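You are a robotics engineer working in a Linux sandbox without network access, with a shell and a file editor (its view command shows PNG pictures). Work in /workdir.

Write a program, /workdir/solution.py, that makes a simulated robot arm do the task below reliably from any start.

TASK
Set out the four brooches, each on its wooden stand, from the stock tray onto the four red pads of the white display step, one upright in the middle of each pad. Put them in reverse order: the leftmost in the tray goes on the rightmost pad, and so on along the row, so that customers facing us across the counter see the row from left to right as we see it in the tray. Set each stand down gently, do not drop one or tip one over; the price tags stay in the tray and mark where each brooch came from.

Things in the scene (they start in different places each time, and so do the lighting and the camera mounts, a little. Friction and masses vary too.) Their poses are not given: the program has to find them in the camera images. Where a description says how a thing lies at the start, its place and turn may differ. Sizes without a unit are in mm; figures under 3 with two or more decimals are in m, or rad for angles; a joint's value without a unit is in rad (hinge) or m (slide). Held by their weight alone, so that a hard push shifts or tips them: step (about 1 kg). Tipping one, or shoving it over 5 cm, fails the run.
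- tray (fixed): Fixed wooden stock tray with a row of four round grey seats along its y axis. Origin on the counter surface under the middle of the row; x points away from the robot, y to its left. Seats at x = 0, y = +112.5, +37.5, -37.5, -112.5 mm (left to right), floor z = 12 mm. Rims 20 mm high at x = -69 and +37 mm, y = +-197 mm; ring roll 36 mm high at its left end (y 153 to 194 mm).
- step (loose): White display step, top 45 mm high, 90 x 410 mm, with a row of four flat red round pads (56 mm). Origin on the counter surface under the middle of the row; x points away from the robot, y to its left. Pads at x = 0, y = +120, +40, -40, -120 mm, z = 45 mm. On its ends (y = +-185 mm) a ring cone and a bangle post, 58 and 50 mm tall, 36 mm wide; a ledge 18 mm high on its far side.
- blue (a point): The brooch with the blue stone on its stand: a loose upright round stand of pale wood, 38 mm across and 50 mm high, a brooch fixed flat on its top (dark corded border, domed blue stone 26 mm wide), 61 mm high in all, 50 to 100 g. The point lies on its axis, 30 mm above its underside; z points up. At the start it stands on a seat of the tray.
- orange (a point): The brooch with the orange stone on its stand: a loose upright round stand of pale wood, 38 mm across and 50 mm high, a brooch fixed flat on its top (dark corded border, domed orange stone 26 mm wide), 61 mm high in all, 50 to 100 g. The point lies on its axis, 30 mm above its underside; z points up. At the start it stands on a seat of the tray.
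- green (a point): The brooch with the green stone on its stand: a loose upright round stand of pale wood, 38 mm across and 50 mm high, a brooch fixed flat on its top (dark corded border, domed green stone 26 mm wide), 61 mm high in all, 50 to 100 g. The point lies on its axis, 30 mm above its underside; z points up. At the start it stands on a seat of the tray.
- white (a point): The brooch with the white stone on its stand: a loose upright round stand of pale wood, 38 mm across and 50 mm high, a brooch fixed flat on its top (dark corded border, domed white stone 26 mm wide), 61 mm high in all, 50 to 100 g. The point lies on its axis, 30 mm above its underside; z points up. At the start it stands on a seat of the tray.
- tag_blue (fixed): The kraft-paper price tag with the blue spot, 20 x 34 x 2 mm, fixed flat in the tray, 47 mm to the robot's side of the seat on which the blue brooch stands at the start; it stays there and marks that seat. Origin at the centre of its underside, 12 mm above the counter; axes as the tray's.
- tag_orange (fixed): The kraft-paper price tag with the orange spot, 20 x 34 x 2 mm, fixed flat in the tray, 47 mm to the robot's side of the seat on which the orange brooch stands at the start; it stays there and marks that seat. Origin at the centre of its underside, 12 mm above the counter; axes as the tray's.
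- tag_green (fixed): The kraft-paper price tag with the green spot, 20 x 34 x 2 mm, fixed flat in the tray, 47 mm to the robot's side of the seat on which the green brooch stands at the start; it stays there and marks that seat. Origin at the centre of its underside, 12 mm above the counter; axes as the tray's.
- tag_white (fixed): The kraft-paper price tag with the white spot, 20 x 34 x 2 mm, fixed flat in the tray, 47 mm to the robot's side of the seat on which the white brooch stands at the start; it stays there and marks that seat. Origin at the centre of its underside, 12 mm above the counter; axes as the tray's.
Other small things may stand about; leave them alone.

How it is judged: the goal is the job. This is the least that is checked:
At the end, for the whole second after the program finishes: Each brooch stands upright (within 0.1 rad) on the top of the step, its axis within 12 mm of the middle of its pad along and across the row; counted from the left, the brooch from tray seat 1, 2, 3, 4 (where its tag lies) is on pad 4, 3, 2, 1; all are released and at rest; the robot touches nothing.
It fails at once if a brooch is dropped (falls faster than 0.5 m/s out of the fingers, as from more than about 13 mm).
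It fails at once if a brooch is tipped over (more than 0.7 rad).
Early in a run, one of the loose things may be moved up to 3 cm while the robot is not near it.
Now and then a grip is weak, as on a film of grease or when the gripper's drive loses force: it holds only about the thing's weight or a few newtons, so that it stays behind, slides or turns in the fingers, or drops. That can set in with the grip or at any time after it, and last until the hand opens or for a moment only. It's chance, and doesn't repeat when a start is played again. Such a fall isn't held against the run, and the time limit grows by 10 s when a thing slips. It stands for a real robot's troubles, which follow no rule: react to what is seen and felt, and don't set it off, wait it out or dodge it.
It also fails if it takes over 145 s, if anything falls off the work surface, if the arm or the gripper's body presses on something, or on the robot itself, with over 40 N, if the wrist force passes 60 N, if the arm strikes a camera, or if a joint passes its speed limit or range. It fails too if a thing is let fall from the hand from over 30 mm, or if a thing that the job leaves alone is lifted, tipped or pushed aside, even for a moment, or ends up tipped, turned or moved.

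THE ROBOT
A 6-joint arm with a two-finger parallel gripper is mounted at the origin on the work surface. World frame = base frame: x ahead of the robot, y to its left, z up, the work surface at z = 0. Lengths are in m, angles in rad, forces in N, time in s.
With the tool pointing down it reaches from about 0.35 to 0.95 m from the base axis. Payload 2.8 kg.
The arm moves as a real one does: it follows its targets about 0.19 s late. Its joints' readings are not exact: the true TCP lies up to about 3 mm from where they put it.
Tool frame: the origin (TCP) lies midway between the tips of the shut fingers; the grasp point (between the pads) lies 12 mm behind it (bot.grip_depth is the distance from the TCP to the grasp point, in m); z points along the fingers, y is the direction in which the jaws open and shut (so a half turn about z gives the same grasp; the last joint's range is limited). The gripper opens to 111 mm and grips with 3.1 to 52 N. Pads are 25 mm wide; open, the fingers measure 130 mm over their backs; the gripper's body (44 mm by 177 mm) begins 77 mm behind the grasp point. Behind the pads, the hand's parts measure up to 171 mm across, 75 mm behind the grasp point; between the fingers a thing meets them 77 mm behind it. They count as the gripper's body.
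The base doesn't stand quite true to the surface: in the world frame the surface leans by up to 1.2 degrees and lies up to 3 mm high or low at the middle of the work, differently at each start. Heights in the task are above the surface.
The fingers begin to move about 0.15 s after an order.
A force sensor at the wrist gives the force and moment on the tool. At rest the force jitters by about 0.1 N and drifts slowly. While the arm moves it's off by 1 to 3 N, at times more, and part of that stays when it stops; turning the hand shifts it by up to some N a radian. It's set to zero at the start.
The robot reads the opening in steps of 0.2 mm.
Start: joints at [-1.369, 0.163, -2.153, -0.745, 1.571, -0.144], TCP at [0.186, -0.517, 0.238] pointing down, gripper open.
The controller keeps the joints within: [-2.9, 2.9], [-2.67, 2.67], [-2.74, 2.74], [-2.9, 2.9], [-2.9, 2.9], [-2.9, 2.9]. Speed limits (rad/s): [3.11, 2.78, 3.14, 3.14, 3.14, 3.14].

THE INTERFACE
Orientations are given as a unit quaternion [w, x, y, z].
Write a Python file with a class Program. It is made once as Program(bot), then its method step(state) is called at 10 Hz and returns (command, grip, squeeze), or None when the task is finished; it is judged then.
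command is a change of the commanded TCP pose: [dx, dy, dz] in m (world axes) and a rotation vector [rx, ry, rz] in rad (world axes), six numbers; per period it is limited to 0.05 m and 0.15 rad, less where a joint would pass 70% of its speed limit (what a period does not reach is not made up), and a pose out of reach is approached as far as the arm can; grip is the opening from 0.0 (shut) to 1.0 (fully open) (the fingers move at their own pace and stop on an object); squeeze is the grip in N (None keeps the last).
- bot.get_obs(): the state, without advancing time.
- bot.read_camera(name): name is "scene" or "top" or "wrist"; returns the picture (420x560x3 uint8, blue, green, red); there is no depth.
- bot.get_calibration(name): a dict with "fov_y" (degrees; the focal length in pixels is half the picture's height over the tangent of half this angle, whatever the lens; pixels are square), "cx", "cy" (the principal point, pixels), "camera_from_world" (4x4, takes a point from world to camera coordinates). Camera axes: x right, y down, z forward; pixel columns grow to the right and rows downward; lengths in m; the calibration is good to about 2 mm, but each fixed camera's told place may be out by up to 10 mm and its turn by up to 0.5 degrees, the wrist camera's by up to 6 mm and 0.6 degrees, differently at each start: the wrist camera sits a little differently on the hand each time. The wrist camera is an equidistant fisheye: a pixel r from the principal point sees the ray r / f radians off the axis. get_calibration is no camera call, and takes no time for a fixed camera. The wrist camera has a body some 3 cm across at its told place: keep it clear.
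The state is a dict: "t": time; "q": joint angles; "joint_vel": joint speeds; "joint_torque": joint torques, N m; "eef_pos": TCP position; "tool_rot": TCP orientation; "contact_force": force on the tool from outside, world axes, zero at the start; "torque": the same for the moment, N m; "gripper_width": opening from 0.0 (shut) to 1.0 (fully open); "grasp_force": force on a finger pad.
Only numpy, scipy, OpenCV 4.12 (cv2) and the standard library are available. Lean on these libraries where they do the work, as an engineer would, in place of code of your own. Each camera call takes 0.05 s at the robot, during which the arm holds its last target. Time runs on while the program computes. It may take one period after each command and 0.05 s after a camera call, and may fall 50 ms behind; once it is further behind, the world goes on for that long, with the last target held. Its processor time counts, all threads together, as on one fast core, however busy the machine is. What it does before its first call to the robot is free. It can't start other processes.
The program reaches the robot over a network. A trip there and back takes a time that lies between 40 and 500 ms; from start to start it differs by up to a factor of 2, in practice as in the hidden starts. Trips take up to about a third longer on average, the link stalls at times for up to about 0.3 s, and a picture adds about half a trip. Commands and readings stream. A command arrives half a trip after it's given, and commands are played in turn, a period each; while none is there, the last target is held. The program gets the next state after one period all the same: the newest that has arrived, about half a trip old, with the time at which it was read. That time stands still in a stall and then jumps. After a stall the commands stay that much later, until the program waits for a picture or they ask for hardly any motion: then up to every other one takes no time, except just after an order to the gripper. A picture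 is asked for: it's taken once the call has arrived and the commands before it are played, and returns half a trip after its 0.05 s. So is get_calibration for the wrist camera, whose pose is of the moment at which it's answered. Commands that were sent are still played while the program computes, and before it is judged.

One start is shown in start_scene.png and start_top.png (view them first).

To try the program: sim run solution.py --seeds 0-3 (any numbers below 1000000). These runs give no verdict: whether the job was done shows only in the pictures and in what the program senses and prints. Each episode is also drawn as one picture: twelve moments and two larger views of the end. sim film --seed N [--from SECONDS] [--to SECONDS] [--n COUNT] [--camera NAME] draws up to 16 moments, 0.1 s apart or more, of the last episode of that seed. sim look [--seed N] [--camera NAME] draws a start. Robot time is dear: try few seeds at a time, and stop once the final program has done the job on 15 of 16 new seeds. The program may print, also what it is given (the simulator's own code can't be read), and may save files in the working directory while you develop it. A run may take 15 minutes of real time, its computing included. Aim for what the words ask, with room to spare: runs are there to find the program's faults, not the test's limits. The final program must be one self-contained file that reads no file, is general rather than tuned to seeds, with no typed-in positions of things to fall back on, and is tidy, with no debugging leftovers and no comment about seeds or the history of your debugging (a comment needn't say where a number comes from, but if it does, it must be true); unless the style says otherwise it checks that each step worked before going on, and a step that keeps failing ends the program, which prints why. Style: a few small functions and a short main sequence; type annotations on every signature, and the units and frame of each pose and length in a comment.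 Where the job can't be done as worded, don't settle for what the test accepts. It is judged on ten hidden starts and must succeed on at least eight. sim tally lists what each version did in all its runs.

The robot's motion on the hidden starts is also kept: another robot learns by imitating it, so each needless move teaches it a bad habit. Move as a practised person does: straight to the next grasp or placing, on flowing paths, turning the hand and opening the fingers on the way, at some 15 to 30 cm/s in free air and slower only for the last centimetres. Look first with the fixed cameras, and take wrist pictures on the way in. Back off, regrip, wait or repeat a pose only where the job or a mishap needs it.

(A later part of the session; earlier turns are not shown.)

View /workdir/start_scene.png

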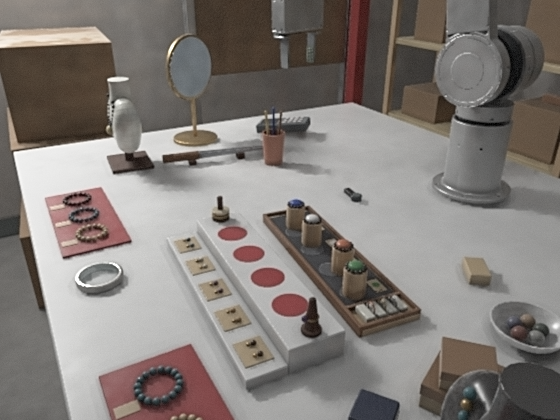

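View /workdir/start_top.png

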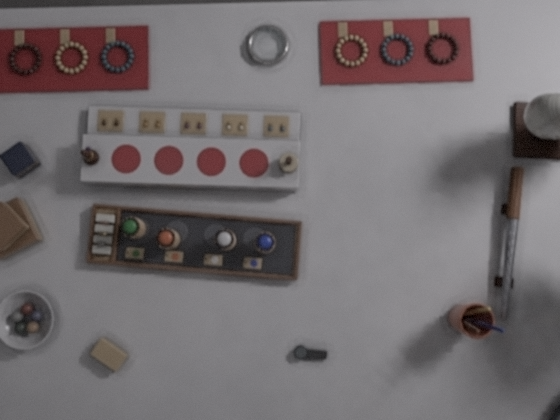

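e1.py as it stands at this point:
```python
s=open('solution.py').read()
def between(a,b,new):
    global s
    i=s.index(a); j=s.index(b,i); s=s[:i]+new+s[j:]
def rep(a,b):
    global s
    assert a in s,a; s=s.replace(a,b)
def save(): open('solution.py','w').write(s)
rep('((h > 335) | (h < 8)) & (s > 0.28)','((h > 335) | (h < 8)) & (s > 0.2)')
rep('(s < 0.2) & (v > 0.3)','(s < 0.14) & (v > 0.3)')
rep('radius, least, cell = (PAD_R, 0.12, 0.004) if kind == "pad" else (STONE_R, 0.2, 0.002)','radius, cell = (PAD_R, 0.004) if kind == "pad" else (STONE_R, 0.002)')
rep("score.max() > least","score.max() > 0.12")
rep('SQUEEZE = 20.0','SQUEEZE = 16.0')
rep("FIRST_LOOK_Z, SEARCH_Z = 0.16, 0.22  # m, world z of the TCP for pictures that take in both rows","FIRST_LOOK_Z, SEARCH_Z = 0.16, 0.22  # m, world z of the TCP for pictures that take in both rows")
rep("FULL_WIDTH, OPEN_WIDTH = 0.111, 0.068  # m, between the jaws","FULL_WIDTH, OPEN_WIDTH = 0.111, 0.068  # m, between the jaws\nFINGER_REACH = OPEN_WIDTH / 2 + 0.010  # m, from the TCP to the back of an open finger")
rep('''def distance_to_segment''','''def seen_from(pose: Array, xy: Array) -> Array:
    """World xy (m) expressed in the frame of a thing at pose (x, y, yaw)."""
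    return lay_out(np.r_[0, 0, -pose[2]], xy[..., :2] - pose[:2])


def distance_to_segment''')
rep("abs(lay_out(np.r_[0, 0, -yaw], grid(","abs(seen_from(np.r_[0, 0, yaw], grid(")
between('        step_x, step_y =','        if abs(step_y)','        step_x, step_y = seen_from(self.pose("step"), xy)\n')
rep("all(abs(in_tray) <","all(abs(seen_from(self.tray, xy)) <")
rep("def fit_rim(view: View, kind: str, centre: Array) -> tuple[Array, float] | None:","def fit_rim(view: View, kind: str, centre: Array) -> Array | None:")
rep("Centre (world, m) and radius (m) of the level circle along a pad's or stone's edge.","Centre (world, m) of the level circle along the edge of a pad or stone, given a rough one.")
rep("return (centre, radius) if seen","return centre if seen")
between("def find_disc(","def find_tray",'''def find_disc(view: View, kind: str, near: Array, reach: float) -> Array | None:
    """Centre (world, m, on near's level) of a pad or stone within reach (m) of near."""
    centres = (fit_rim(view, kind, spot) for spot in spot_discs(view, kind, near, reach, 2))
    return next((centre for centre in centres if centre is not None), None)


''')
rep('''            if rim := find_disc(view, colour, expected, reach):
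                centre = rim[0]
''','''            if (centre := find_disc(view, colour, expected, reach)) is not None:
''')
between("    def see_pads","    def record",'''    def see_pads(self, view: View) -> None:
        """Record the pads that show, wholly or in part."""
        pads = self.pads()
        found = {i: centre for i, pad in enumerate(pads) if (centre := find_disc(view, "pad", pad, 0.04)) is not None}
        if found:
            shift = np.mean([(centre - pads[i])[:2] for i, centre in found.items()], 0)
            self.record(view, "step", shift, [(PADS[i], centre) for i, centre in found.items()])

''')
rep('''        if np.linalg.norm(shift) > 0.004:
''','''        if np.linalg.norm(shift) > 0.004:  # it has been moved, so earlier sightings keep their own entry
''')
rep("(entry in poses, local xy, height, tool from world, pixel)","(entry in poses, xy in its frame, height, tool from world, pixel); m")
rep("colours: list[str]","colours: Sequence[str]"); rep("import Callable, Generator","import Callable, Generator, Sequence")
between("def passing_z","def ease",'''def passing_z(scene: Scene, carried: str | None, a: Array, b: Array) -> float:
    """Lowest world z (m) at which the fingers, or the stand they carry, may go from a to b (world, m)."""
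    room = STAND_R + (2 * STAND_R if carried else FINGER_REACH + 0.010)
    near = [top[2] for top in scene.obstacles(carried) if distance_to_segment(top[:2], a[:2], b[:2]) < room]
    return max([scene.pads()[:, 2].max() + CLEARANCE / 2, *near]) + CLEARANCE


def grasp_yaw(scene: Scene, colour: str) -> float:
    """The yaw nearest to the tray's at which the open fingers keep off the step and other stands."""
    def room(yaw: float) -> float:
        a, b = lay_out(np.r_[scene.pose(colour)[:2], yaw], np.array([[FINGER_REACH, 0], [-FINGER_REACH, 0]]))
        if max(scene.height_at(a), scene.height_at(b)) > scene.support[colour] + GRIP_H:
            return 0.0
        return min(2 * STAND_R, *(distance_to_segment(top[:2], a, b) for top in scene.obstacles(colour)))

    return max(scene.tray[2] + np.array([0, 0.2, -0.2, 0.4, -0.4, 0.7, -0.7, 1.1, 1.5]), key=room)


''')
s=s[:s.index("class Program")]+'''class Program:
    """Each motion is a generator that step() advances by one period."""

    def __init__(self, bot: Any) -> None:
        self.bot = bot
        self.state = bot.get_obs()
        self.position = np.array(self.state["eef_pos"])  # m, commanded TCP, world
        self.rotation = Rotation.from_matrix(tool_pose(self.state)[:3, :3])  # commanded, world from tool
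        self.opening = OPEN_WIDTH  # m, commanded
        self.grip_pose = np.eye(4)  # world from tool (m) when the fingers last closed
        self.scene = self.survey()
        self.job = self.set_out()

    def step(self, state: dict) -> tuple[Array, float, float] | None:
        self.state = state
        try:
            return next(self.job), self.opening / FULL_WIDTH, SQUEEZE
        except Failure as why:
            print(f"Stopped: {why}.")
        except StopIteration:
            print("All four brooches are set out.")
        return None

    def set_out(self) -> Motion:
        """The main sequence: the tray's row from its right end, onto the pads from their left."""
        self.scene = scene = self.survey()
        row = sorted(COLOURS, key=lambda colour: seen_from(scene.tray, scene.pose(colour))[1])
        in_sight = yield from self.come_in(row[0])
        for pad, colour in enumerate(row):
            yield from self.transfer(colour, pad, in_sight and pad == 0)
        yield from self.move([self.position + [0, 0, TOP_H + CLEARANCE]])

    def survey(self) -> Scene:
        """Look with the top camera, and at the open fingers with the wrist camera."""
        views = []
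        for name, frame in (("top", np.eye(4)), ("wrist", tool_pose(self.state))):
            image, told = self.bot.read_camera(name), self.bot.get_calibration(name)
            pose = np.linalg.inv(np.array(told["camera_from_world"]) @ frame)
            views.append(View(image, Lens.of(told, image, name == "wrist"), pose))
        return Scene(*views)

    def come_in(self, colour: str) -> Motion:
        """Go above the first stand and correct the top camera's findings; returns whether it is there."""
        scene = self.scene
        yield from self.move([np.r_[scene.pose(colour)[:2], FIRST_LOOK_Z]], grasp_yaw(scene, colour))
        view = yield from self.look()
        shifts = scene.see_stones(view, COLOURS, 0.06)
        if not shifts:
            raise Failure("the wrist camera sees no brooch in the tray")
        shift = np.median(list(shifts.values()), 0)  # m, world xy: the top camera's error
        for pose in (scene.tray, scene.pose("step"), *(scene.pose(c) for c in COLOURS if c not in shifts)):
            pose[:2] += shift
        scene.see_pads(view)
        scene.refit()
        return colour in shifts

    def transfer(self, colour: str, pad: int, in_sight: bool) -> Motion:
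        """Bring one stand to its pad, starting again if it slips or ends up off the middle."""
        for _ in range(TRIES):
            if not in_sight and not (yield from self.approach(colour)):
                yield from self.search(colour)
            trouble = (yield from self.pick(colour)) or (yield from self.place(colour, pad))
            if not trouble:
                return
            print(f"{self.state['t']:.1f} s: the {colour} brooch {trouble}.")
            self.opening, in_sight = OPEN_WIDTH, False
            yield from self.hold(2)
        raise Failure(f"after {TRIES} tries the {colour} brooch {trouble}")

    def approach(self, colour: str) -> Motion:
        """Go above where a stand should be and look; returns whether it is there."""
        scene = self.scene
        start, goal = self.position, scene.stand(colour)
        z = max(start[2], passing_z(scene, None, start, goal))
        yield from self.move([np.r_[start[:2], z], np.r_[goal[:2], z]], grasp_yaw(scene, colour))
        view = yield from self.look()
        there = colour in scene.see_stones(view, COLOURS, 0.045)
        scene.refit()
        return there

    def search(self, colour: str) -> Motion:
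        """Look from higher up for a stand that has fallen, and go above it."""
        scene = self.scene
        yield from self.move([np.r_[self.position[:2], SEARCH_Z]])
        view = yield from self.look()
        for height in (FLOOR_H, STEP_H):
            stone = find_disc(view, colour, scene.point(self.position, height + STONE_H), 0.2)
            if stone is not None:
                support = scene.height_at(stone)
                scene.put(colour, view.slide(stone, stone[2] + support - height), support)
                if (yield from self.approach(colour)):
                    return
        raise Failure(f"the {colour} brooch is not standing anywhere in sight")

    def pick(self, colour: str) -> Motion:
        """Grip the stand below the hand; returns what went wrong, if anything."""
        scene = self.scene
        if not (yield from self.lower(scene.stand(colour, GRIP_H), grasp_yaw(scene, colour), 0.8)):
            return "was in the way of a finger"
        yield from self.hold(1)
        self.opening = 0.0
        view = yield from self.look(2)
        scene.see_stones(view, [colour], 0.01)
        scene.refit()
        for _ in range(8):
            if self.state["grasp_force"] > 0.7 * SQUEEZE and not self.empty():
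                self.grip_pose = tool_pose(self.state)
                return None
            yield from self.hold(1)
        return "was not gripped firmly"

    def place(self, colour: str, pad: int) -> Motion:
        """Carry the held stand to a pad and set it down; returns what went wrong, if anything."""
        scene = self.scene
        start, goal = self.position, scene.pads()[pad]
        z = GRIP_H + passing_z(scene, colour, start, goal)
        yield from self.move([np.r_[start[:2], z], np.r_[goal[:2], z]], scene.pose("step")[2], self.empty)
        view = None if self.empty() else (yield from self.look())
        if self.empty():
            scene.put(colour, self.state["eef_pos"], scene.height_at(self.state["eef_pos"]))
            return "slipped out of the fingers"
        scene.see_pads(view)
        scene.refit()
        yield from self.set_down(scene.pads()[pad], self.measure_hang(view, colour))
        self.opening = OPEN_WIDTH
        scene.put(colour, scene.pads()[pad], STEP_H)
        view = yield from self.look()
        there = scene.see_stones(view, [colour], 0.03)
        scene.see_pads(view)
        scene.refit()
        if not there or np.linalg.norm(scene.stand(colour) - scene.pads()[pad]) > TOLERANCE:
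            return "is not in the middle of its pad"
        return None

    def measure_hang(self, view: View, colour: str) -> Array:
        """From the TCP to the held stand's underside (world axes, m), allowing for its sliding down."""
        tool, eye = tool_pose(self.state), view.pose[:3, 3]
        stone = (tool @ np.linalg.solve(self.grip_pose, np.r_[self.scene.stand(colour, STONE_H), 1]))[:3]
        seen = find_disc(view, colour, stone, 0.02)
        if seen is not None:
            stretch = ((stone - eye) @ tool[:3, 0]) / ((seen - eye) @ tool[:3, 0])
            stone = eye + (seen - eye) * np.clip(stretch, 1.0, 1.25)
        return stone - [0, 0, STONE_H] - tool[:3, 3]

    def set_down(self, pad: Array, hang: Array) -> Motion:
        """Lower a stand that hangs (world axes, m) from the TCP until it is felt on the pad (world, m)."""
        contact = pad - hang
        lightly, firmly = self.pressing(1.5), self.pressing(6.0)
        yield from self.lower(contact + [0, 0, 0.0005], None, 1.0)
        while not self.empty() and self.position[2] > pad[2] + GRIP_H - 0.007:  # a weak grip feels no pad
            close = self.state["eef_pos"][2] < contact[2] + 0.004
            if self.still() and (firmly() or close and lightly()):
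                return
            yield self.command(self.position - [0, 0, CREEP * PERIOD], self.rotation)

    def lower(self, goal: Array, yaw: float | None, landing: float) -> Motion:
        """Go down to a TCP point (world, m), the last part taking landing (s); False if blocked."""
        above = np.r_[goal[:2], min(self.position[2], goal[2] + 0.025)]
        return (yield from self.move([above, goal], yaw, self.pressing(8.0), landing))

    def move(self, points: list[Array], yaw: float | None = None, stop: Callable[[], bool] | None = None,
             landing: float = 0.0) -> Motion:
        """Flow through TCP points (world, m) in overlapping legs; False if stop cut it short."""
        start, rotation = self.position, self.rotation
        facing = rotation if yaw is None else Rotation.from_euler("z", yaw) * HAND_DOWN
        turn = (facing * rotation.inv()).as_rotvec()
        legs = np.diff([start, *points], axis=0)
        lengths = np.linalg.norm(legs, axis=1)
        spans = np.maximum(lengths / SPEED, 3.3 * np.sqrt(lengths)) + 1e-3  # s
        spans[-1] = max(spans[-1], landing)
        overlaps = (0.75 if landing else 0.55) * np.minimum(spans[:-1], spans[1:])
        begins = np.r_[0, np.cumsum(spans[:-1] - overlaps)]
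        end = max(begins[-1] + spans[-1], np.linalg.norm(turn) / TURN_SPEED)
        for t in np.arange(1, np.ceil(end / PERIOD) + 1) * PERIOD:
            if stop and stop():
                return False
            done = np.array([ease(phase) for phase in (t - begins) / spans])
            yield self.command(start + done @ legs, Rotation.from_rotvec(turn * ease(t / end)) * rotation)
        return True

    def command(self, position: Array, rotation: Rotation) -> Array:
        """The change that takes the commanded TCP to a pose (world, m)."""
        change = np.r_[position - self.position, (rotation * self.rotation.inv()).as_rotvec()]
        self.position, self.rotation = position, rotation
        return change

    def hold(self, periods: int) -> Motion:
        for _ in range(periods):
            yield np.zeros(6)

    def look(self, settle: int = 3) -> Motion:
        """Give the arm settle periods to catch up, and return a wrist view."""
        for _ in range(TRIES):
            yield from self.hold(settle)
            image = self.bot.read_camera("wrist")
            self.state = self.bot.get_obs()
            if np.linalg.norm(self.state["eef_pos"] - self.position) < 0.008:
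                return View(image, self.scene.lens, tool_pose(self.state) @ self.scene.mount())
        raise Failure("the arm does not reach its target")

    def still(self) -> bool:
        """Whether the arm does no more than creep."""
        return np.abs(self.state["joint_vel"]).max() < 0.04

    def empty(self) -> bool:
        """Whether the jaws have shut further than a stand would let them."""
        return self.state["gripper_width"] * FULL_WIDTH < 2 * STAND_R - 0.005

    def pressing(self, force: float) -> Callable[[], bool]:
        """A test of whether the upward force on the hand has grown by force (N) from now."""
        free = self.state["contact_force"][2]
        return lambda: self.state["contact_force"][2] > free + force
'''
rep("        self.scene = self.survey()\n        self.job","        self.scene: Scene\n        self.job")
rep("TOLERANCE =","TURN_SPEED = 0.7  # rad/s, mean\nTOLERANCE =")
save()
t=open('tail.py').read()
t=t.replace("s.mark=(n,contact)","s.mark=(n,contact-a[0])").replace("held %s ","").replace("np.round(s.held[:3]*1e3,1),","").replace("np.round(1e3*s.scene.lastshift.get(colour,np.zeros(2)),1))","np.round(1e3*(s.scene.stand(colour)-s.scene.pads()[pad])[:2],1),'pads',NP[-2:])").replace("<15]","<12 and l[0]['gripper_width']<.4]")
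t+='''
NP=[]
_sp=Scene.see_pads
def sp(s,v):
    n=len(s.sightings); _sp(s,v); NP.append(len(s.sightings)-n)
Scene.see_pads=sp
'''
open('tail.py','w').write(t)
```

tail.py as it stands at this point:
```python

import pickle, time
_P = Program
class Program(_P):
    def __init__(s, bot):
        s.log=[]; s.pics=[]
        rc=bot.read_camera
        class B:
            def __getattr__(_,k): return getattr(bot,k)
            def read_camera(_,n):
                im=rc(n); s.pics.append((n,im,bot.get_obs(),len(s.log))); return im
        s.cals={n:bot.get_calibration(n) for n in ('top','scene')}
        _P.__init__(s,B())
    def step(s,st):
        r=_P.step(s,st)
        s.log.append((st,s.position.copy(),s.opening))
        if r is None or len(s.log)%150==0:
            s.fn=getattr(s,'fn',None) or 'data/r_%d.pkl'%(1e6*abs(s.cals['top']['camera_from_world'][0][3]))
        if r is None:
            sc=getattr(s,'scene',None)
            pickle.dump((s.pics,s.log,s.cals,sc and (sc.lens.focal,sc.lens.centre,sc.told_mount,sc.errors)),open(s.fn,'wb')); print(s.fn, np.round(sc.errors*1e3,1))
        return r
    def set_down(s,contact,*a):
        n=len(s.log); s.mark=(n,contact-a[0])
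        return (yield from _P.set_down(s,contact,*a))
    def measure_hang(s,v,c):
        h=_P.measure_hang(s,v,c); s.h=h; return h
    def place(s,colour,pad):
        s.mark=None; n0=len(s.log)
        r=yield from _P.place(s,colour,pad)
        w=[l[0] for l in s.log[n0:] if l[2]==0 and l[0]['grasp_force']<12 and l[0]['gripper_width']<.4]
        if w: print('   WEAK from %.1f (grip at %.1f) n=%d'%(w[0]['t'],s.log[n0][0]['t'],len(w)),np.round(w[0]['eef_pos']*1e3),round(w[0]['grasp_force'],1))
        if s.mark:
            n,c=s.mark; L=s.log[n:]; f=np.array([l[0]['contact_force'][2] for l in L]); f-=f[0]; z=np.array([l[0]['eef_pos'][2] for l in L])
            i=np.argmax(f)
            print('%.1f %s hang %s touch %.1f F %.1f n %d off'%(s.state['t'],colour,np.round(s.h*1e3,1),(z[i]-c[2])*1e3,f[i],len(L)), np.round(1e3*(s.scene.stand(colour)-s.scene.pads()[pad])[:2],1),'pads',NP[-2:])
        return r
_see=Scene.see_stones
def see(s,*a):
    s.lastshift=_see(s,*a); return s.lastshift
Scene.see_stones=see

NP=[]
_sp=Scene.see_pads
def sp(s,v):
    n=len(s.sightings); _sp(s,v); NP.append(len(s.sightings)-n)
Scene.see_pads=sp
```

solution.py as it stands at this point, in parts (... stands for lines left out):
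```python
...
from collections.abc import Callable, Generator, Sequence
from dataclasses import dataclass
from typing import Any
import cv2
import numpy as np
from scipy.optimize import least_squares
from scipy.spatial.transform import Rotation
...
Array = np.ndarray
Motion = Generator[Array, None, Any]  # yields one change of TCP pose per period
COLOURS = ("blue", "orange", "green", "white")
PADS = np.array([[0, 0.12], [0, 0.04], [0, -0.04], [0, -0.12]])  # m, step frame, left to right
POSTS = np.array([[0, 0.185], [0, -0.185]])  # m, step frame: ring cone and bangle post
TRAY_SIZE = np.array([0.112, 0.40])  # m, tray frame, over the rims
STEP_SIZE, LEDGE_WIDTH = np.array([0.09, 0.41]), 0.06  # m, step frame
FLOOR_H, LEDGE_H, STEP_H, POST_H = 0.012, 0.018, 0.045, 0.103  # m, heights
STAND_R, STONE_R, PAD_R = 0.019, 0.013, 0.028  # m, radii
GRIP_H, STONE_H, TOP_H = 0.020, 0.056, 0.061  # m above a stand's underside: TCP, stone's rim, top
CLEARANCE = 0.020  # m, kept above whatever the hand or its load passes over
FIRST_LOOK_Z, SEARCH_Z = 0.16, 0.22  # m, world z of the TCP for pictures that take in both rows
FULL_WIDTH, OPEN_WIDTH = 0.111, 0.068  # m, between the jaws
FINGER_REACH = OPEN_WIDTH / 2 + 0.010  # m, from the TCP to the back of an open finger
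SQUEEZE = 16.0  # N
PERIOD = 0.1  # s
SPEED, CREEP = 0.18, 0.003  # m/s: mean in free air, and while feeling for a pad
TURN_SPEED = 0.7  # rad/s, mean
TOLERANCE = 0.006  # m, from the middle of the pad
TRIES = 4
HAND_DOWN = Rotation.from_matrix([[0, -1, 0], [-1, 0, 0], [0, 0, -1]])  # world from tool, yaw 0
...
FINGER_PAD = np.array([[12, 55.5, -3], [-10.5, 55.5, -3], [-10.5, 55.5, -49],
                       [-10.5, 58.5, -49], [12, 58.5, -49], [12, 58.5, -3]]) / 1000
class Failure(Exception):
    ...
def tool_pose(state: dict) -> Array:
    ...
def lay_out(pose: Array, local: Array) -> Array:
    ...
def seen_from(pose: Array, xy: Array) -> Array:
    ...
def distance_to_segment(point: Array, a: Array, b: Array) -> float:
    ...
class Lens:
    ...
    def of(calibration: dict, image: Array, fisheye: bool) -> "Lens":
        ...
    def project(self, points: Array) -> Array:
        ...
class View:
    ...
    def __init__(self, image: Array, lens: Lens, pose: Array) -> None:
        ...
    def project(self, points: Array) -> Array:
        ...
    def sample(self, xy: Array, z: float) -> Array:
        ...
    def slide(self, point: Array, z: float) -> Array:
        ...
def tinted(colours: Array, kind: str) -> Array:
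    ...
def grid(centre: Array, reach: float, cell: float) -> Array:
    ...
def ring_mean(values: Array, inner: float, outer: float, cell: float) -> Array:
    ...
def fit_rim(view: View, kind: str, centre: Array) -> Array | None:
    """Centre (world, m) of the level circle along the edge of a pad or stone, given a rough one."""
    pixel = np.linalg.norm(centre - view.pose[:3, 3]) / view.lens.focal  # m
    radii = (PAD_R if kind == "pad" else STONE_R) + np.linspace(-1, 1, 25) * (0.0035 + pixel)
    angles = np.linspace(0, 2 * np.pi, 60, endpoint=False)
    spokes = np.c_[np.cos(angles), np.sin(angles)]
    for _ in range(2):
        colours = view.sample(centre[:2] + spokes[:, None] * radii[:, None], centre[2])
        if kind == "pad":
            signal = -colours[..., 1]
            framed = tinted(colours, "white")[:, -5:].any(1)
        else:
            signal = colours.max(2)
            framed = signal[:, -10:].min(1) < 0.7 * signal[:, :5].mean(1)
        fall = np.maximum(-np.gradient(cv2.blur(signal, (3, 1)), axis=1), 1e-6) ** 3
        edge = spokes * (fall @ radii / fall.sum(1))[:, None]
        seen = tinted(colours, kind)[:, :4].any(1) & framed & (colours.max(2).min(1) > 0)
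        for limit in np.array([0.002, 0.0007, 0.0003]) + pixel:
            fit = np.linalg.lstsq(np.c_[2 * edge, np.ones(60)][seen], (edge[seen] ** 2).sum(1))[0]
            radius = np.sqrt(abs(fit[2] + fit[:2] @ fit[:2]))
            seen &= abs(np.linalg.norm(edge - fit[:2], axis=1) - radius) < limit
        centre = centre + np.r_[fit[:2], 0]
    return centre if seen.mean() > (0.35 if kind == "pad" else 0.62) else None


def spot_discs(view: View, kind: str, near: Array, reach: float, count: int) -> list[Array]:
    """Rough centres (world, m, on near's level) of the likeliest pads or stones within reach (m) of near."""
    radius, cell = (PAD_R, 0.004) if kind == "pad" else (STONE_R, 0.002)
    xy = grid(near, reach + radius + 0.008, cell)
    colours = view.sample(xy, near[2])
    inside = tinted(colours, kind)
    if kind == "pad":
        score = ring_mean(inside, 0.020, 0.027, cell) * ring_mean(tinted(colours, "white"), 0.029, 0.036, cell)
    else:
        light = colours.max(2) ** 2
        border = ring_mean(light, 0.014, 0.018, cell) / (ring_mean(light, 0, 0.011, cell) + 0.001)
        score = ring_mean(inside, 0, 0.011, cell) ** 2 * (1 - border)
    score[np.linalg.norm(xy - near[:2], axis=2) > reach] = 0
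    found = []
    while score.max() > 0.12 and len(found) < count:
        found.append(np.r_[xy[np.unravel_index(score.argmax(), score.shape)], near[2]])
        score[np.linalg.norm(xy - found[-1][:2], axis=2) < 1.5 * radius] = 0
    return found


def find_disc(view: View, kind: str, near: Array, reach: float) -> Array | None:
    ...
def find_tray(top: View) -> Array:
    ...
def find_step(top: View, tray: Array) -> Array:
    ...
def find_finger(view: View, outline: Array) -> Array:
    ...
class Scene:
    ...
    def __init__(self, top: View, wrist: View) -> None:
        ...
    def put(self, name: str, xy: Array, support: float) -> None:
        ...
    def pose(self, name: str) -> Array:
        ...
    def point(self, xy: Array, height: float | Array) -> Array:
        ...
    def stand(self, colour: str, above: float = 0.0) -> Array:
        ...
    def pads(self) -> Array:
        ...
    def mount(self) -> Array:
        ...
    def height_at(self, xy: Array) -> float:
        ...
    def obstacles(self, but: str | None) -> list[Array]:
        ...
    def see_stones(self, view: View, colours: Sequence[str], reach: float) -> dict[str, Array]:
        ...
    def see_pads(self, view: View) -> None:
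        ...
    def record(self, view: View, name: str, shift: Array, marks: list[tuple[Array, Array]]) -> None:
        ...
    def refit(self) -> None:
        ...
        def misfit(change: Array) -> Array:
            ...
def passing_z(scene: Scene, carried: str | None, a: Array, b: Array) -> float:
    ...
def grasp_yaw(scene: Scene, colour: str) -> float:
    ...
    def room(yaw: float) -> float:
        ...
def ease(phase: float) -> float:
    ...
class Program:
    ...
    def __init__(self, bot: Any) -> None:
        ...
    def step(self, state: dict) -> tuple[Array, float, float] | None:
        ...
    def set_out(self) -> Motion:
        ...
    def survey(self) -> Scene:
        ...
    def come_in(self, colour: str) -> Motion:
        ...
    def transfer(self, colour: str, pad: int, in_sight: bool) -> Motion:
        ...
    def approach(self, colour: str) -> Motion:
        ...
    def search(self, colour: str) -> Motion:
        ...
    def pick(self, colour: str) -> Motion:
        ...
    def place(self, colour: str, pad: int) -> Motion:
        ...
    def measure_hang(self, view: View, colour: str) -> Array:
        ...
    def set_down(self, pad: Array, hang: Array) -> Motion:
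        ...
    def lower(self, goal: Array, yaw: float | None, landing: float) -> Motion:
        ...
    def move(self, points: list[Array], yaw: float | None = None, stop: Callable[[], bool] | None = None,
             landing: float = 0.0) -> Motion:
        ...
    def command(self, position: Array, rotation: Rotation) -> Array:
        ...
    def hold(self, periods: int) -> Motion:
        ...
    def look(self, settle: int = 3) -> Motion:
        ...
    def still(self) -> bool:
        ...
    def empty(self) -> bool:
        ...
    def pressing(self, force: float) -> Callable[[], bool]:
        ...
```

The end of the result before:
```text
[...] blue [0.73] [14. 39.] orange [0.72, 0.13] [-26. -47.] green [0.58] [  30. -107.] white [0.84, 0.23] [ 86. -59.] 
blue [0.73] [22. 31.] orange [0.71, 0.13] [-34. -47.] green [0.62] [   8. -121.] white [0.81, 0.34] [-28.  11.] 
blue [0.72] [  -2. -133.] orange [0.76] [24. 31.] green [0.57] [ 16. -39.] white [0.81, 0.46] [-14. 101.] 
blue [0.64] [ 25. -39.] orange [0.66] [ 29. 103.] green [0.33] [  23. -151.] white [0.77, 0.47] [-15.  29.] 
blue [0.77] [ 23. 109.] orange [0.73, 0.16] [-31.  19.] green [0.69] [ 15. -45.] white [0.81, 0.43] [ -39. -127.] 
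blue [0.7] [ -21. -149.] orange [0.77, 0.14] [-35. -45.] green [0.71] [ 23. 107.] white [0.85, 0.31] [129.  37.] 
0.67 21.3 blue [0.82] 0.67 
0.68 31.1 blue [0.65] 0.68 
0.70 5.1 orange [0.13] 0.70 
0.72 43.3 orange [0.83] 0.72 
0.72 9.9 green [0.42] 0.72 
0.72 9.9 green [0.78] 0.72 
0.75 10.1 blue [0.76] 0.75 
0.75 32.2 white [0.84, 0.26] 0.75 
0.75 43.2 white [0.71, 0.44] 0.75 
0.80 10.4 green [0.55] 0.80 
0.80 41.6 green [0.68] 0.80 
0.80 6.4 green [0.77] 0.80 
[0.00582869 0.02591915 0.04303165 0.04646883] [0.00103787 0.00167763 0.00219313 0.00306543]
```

```bash
cd /workdir; cat ed.py - > e1.py <<'E'
rep("score.max() > 0.12","score.max() > least")
rep('radius, cell = (PAD_R, 0.004) if kind == "pad" else (STONE_R, 0.002)','radius, cell, least = (PAD_R, 0.004, 0.12) if kind == "pad" else (STONE_R, 0.002, 0.18)')
rep('''    radii = (PAD_R if kind == "pad" else STONE_R) + np''','''    size, least = (PAD_R, 0.35) if kind == "pad" else (STONE_R, 0.58)  # m; share of the edge that must show
    radii = size + np''')
rep('''seen.mean() > (0.35 if kind == "pad" else 0.62) else''','''seen.mean() > least and abs(radius - size) < 0.0025 else''')
save()
E
python3 e1.py
cat > mk.py <<'E'
import sys
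s=open('solution.py').read()
s=s.replace("    return centre if seen.mean()","    ST.append((kind,SC[0],round(float(seen.mean()),2),round(float(radius)*1e3,1)))\n    return centre if seen.mean()").replace("    found = []\n    while score","    found = []; SC[0]=round(float(score.max()),2)\n    while score")
s+="\nST=[];SC=[0]\n"+open('tail.py').read().replace("print(s.fn,","print('low:',sorted([x for x in ST if x[0]!='pad' and x[2]>.5],key=lambda x:x[2])[:4]); print(s.fn,")
if len(sys.argv)>1: s+='''
_Q=Program
class Program(_Q):
    done=False; until=0
    def place(s,c,pad):
        s.arm=(s.position.copy(),s.scene.pads()[pad]) if pad==1 and not s.done else None
        s.n0=len(s.log)
        r=yield from _Q.place(s,c,pad); s.arm=None; return r
    def step(s,st):
        r=_Q.step(s,st)
        if r and getattr(s,'arm',None) and not s.done:
            k=int(s.fn0*1e6)%4 if 0 else None
            a,b=s.arm; u=np.linalg.norm((s.position-a)[:2])/np.linalg.norm((b-a)[:2])
            want=[.003,.1,.55,.96][int(abs(s.cals['top']['camera_from_world'][0][3])*1e6)%4]
            if u>want: s.done=True; s.until=2; print('INJECT at',want,round(st['t'],1))
        if r and s.until: s.until-=1; return r[0],.42,r[2]
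        return r
'''
open('dev.py','w').write(s)
E
python3 mk.py x; sim run dev.py --seeds 0,3,4,7
```

```text
seed 0: ran (52.89 s, 0.2 s of it while the program computed)
  peaks (forces smoothed over 0.04 s; joint_speed as a share of its limit): {'wrist_N': 13.99, 'joint_speed': 0.32}
  printed:
    13.3 orange hang [  0.3   0.7 -18.9] touch 0.5 F 9.1 n 23 off [ 1.1 -0.1] pads [2, 2]
    INJECT at 0.003 18.6
       WEAK from 19.1 (grip at 18.2) n=3 [488.  33.  62.] 4.8
    19.5 s: the blue brooch slipped out of the fingers.
    29.2 blue hang [  0.4   0.6 -20.4] touch -0.2 F 3.2 n 24 off [0.9 0.1] pads [2, 3]
    39.5 white hang [  0.3   1.4 -20.3] touch -1.3 F 8.8 n 27 off [ 0.9 -1.2] pads [2, 3]
    50.2 green hang [  0.4   1.4 -20.2] touch -1.0 F 10.8 n 28 off [ 0.9 -1.3] pads [2, 2]
    All four brooches are set out.
    low: [('white', 0.83, 0.7, 13.0), ('blue', 0.68, 0.83, 12.9), ('blue', 0.79, 0.87, 12.9), ('green', 0.63, 0.87, 13.1)]
    data/r_31312.pkl [  2.7  -3.1   2.  -12.   -0.5   2.6   3.2  -0.1   8.3]
seed 3: ran (23.66 s, 0.15 s of it while the program computed)
  peaks (forces smoothed over 0.04 s; joint_speed as a share of its limit): {'wrist_N': 16.49, 'joint_speed': 0.34}
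  printed:
    12.0 white hang [ -0.1   1.6 -22.9] touch 2.4 F 11.2 n 19 off [1.7 2.1] pads [2, 2]
    INJECT at 0.1 17.5
       WEAK from 17.9 (grip at 16.8) n=2 [510. -56.  92.] 0.0
    18.3 s: the orange brooch slipped out of the fingers.
    Stopped: the orange brooch is not standing anywhere in sight.
    low: [('green', 0.78, 0.98, 12.8), ('orange', 0.86, 0.98, 12.9), ('orange', 0.87, 1.0, 12.8), ('white', 0.86, 1.0, 12.6)]
    data/r_26077.pkl [-0.7 -0.5  2.5 -3.4 -0.7  0.5 -1.1  3.4  6.3]
seed 4: ran (23.93 s, 0.21 s of it while the program computed)
  peaks (forces smoothed over 0.04 s; joint_speed as a share of its limit): {'wrist_N': 9.3, 'joint_speed': 0.32}
  printed:
    12.5 blue hang [  1.1   0.9 -19.2] touch -2.1 F 7.7 n 31 off [ 0.9 -1.9] pads [2, 2]
    INJECT at 0.1 17.8
       WEAK from 18.3 (grip at 17.1) n=2 [ 492. -138.   98.] 0.0
    18.6 s: the green brooch slipped out of the fingers.
    Stopped: the green brooch is not standing anywhere in sight.
    low: [('orange', 0.65, 0.72, 12.2), ('blue', 0.8, 0.9, 12.8), ('green', 0.72, 0.93, 12.9), ('blue', 0.83, 0.95, 13.1)]
    data/r_20605.pkl [-1.9  0.2 -2.9 -2.1 -1.7  7.3  2.2 -7.7 -7.1]
seed 7: ran (52.93 s, 0.15 s of it while the program computed)
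  peaks (forces smoothed over 0.04 s; joint_speed as a share of its limit): {'wrist_N': 14.13, 'joint_speed': 0.31}
  printed:
    13.4 white hang [  0.6   1.1 -21.4] touch 1.7 F 8.9 n 20 off [1.1 0.6] pads [2, 2]
    INJECT at 0.96 19.2
       WEAK from 19.7 (grip at 17.9) n=1 [642. 131. 105.] 0.0
    20.3 s: the green brooch slipped out of the fingers.
    28.3 green hang [  0.8   2.5 -21.7] touch -0.1 F 7.4 n 24 off [ 1.2 -0.5] pads [2, 3]
    38.9 orange hang [  0.6   1.  -20.5] touch -0.6 F 8.0 n 26 off [ 0.8 -0.9] pads [3, 3]
    50.3 blue hang [  0.6   0.4 -20.3] touch -1.0 F 9.7 n 28 off [ 0.8 -1.4] pads [2, 2]
    All four brooches are set out.
    low: [('white', 0.74, 0.8, 13.1), ('blue', 0.79, 0.85, 13.0), ('green', 0.73, 0.87, 13.1), ('green', 0.48, 0.87, 12.7)]
    data/r_30171.pkl [-0.4  1.4  1.5 -2.9  1.4  5.   3.2  7.2 13. ]
seed 0 drawn, picture: /workdir/pics/film_28_0.png
seed 3 drawn, picture: /workdir/pics/film_28_3.png
seed 4 drawn, picture: /workdir/pics/film_28_4.png
seed 7 drawn, picture: /workdir/pics/film_28_7.png
4 run
```

View /workdir/pics/film_28_3.png

View /workdir/pics/film_28_4.png

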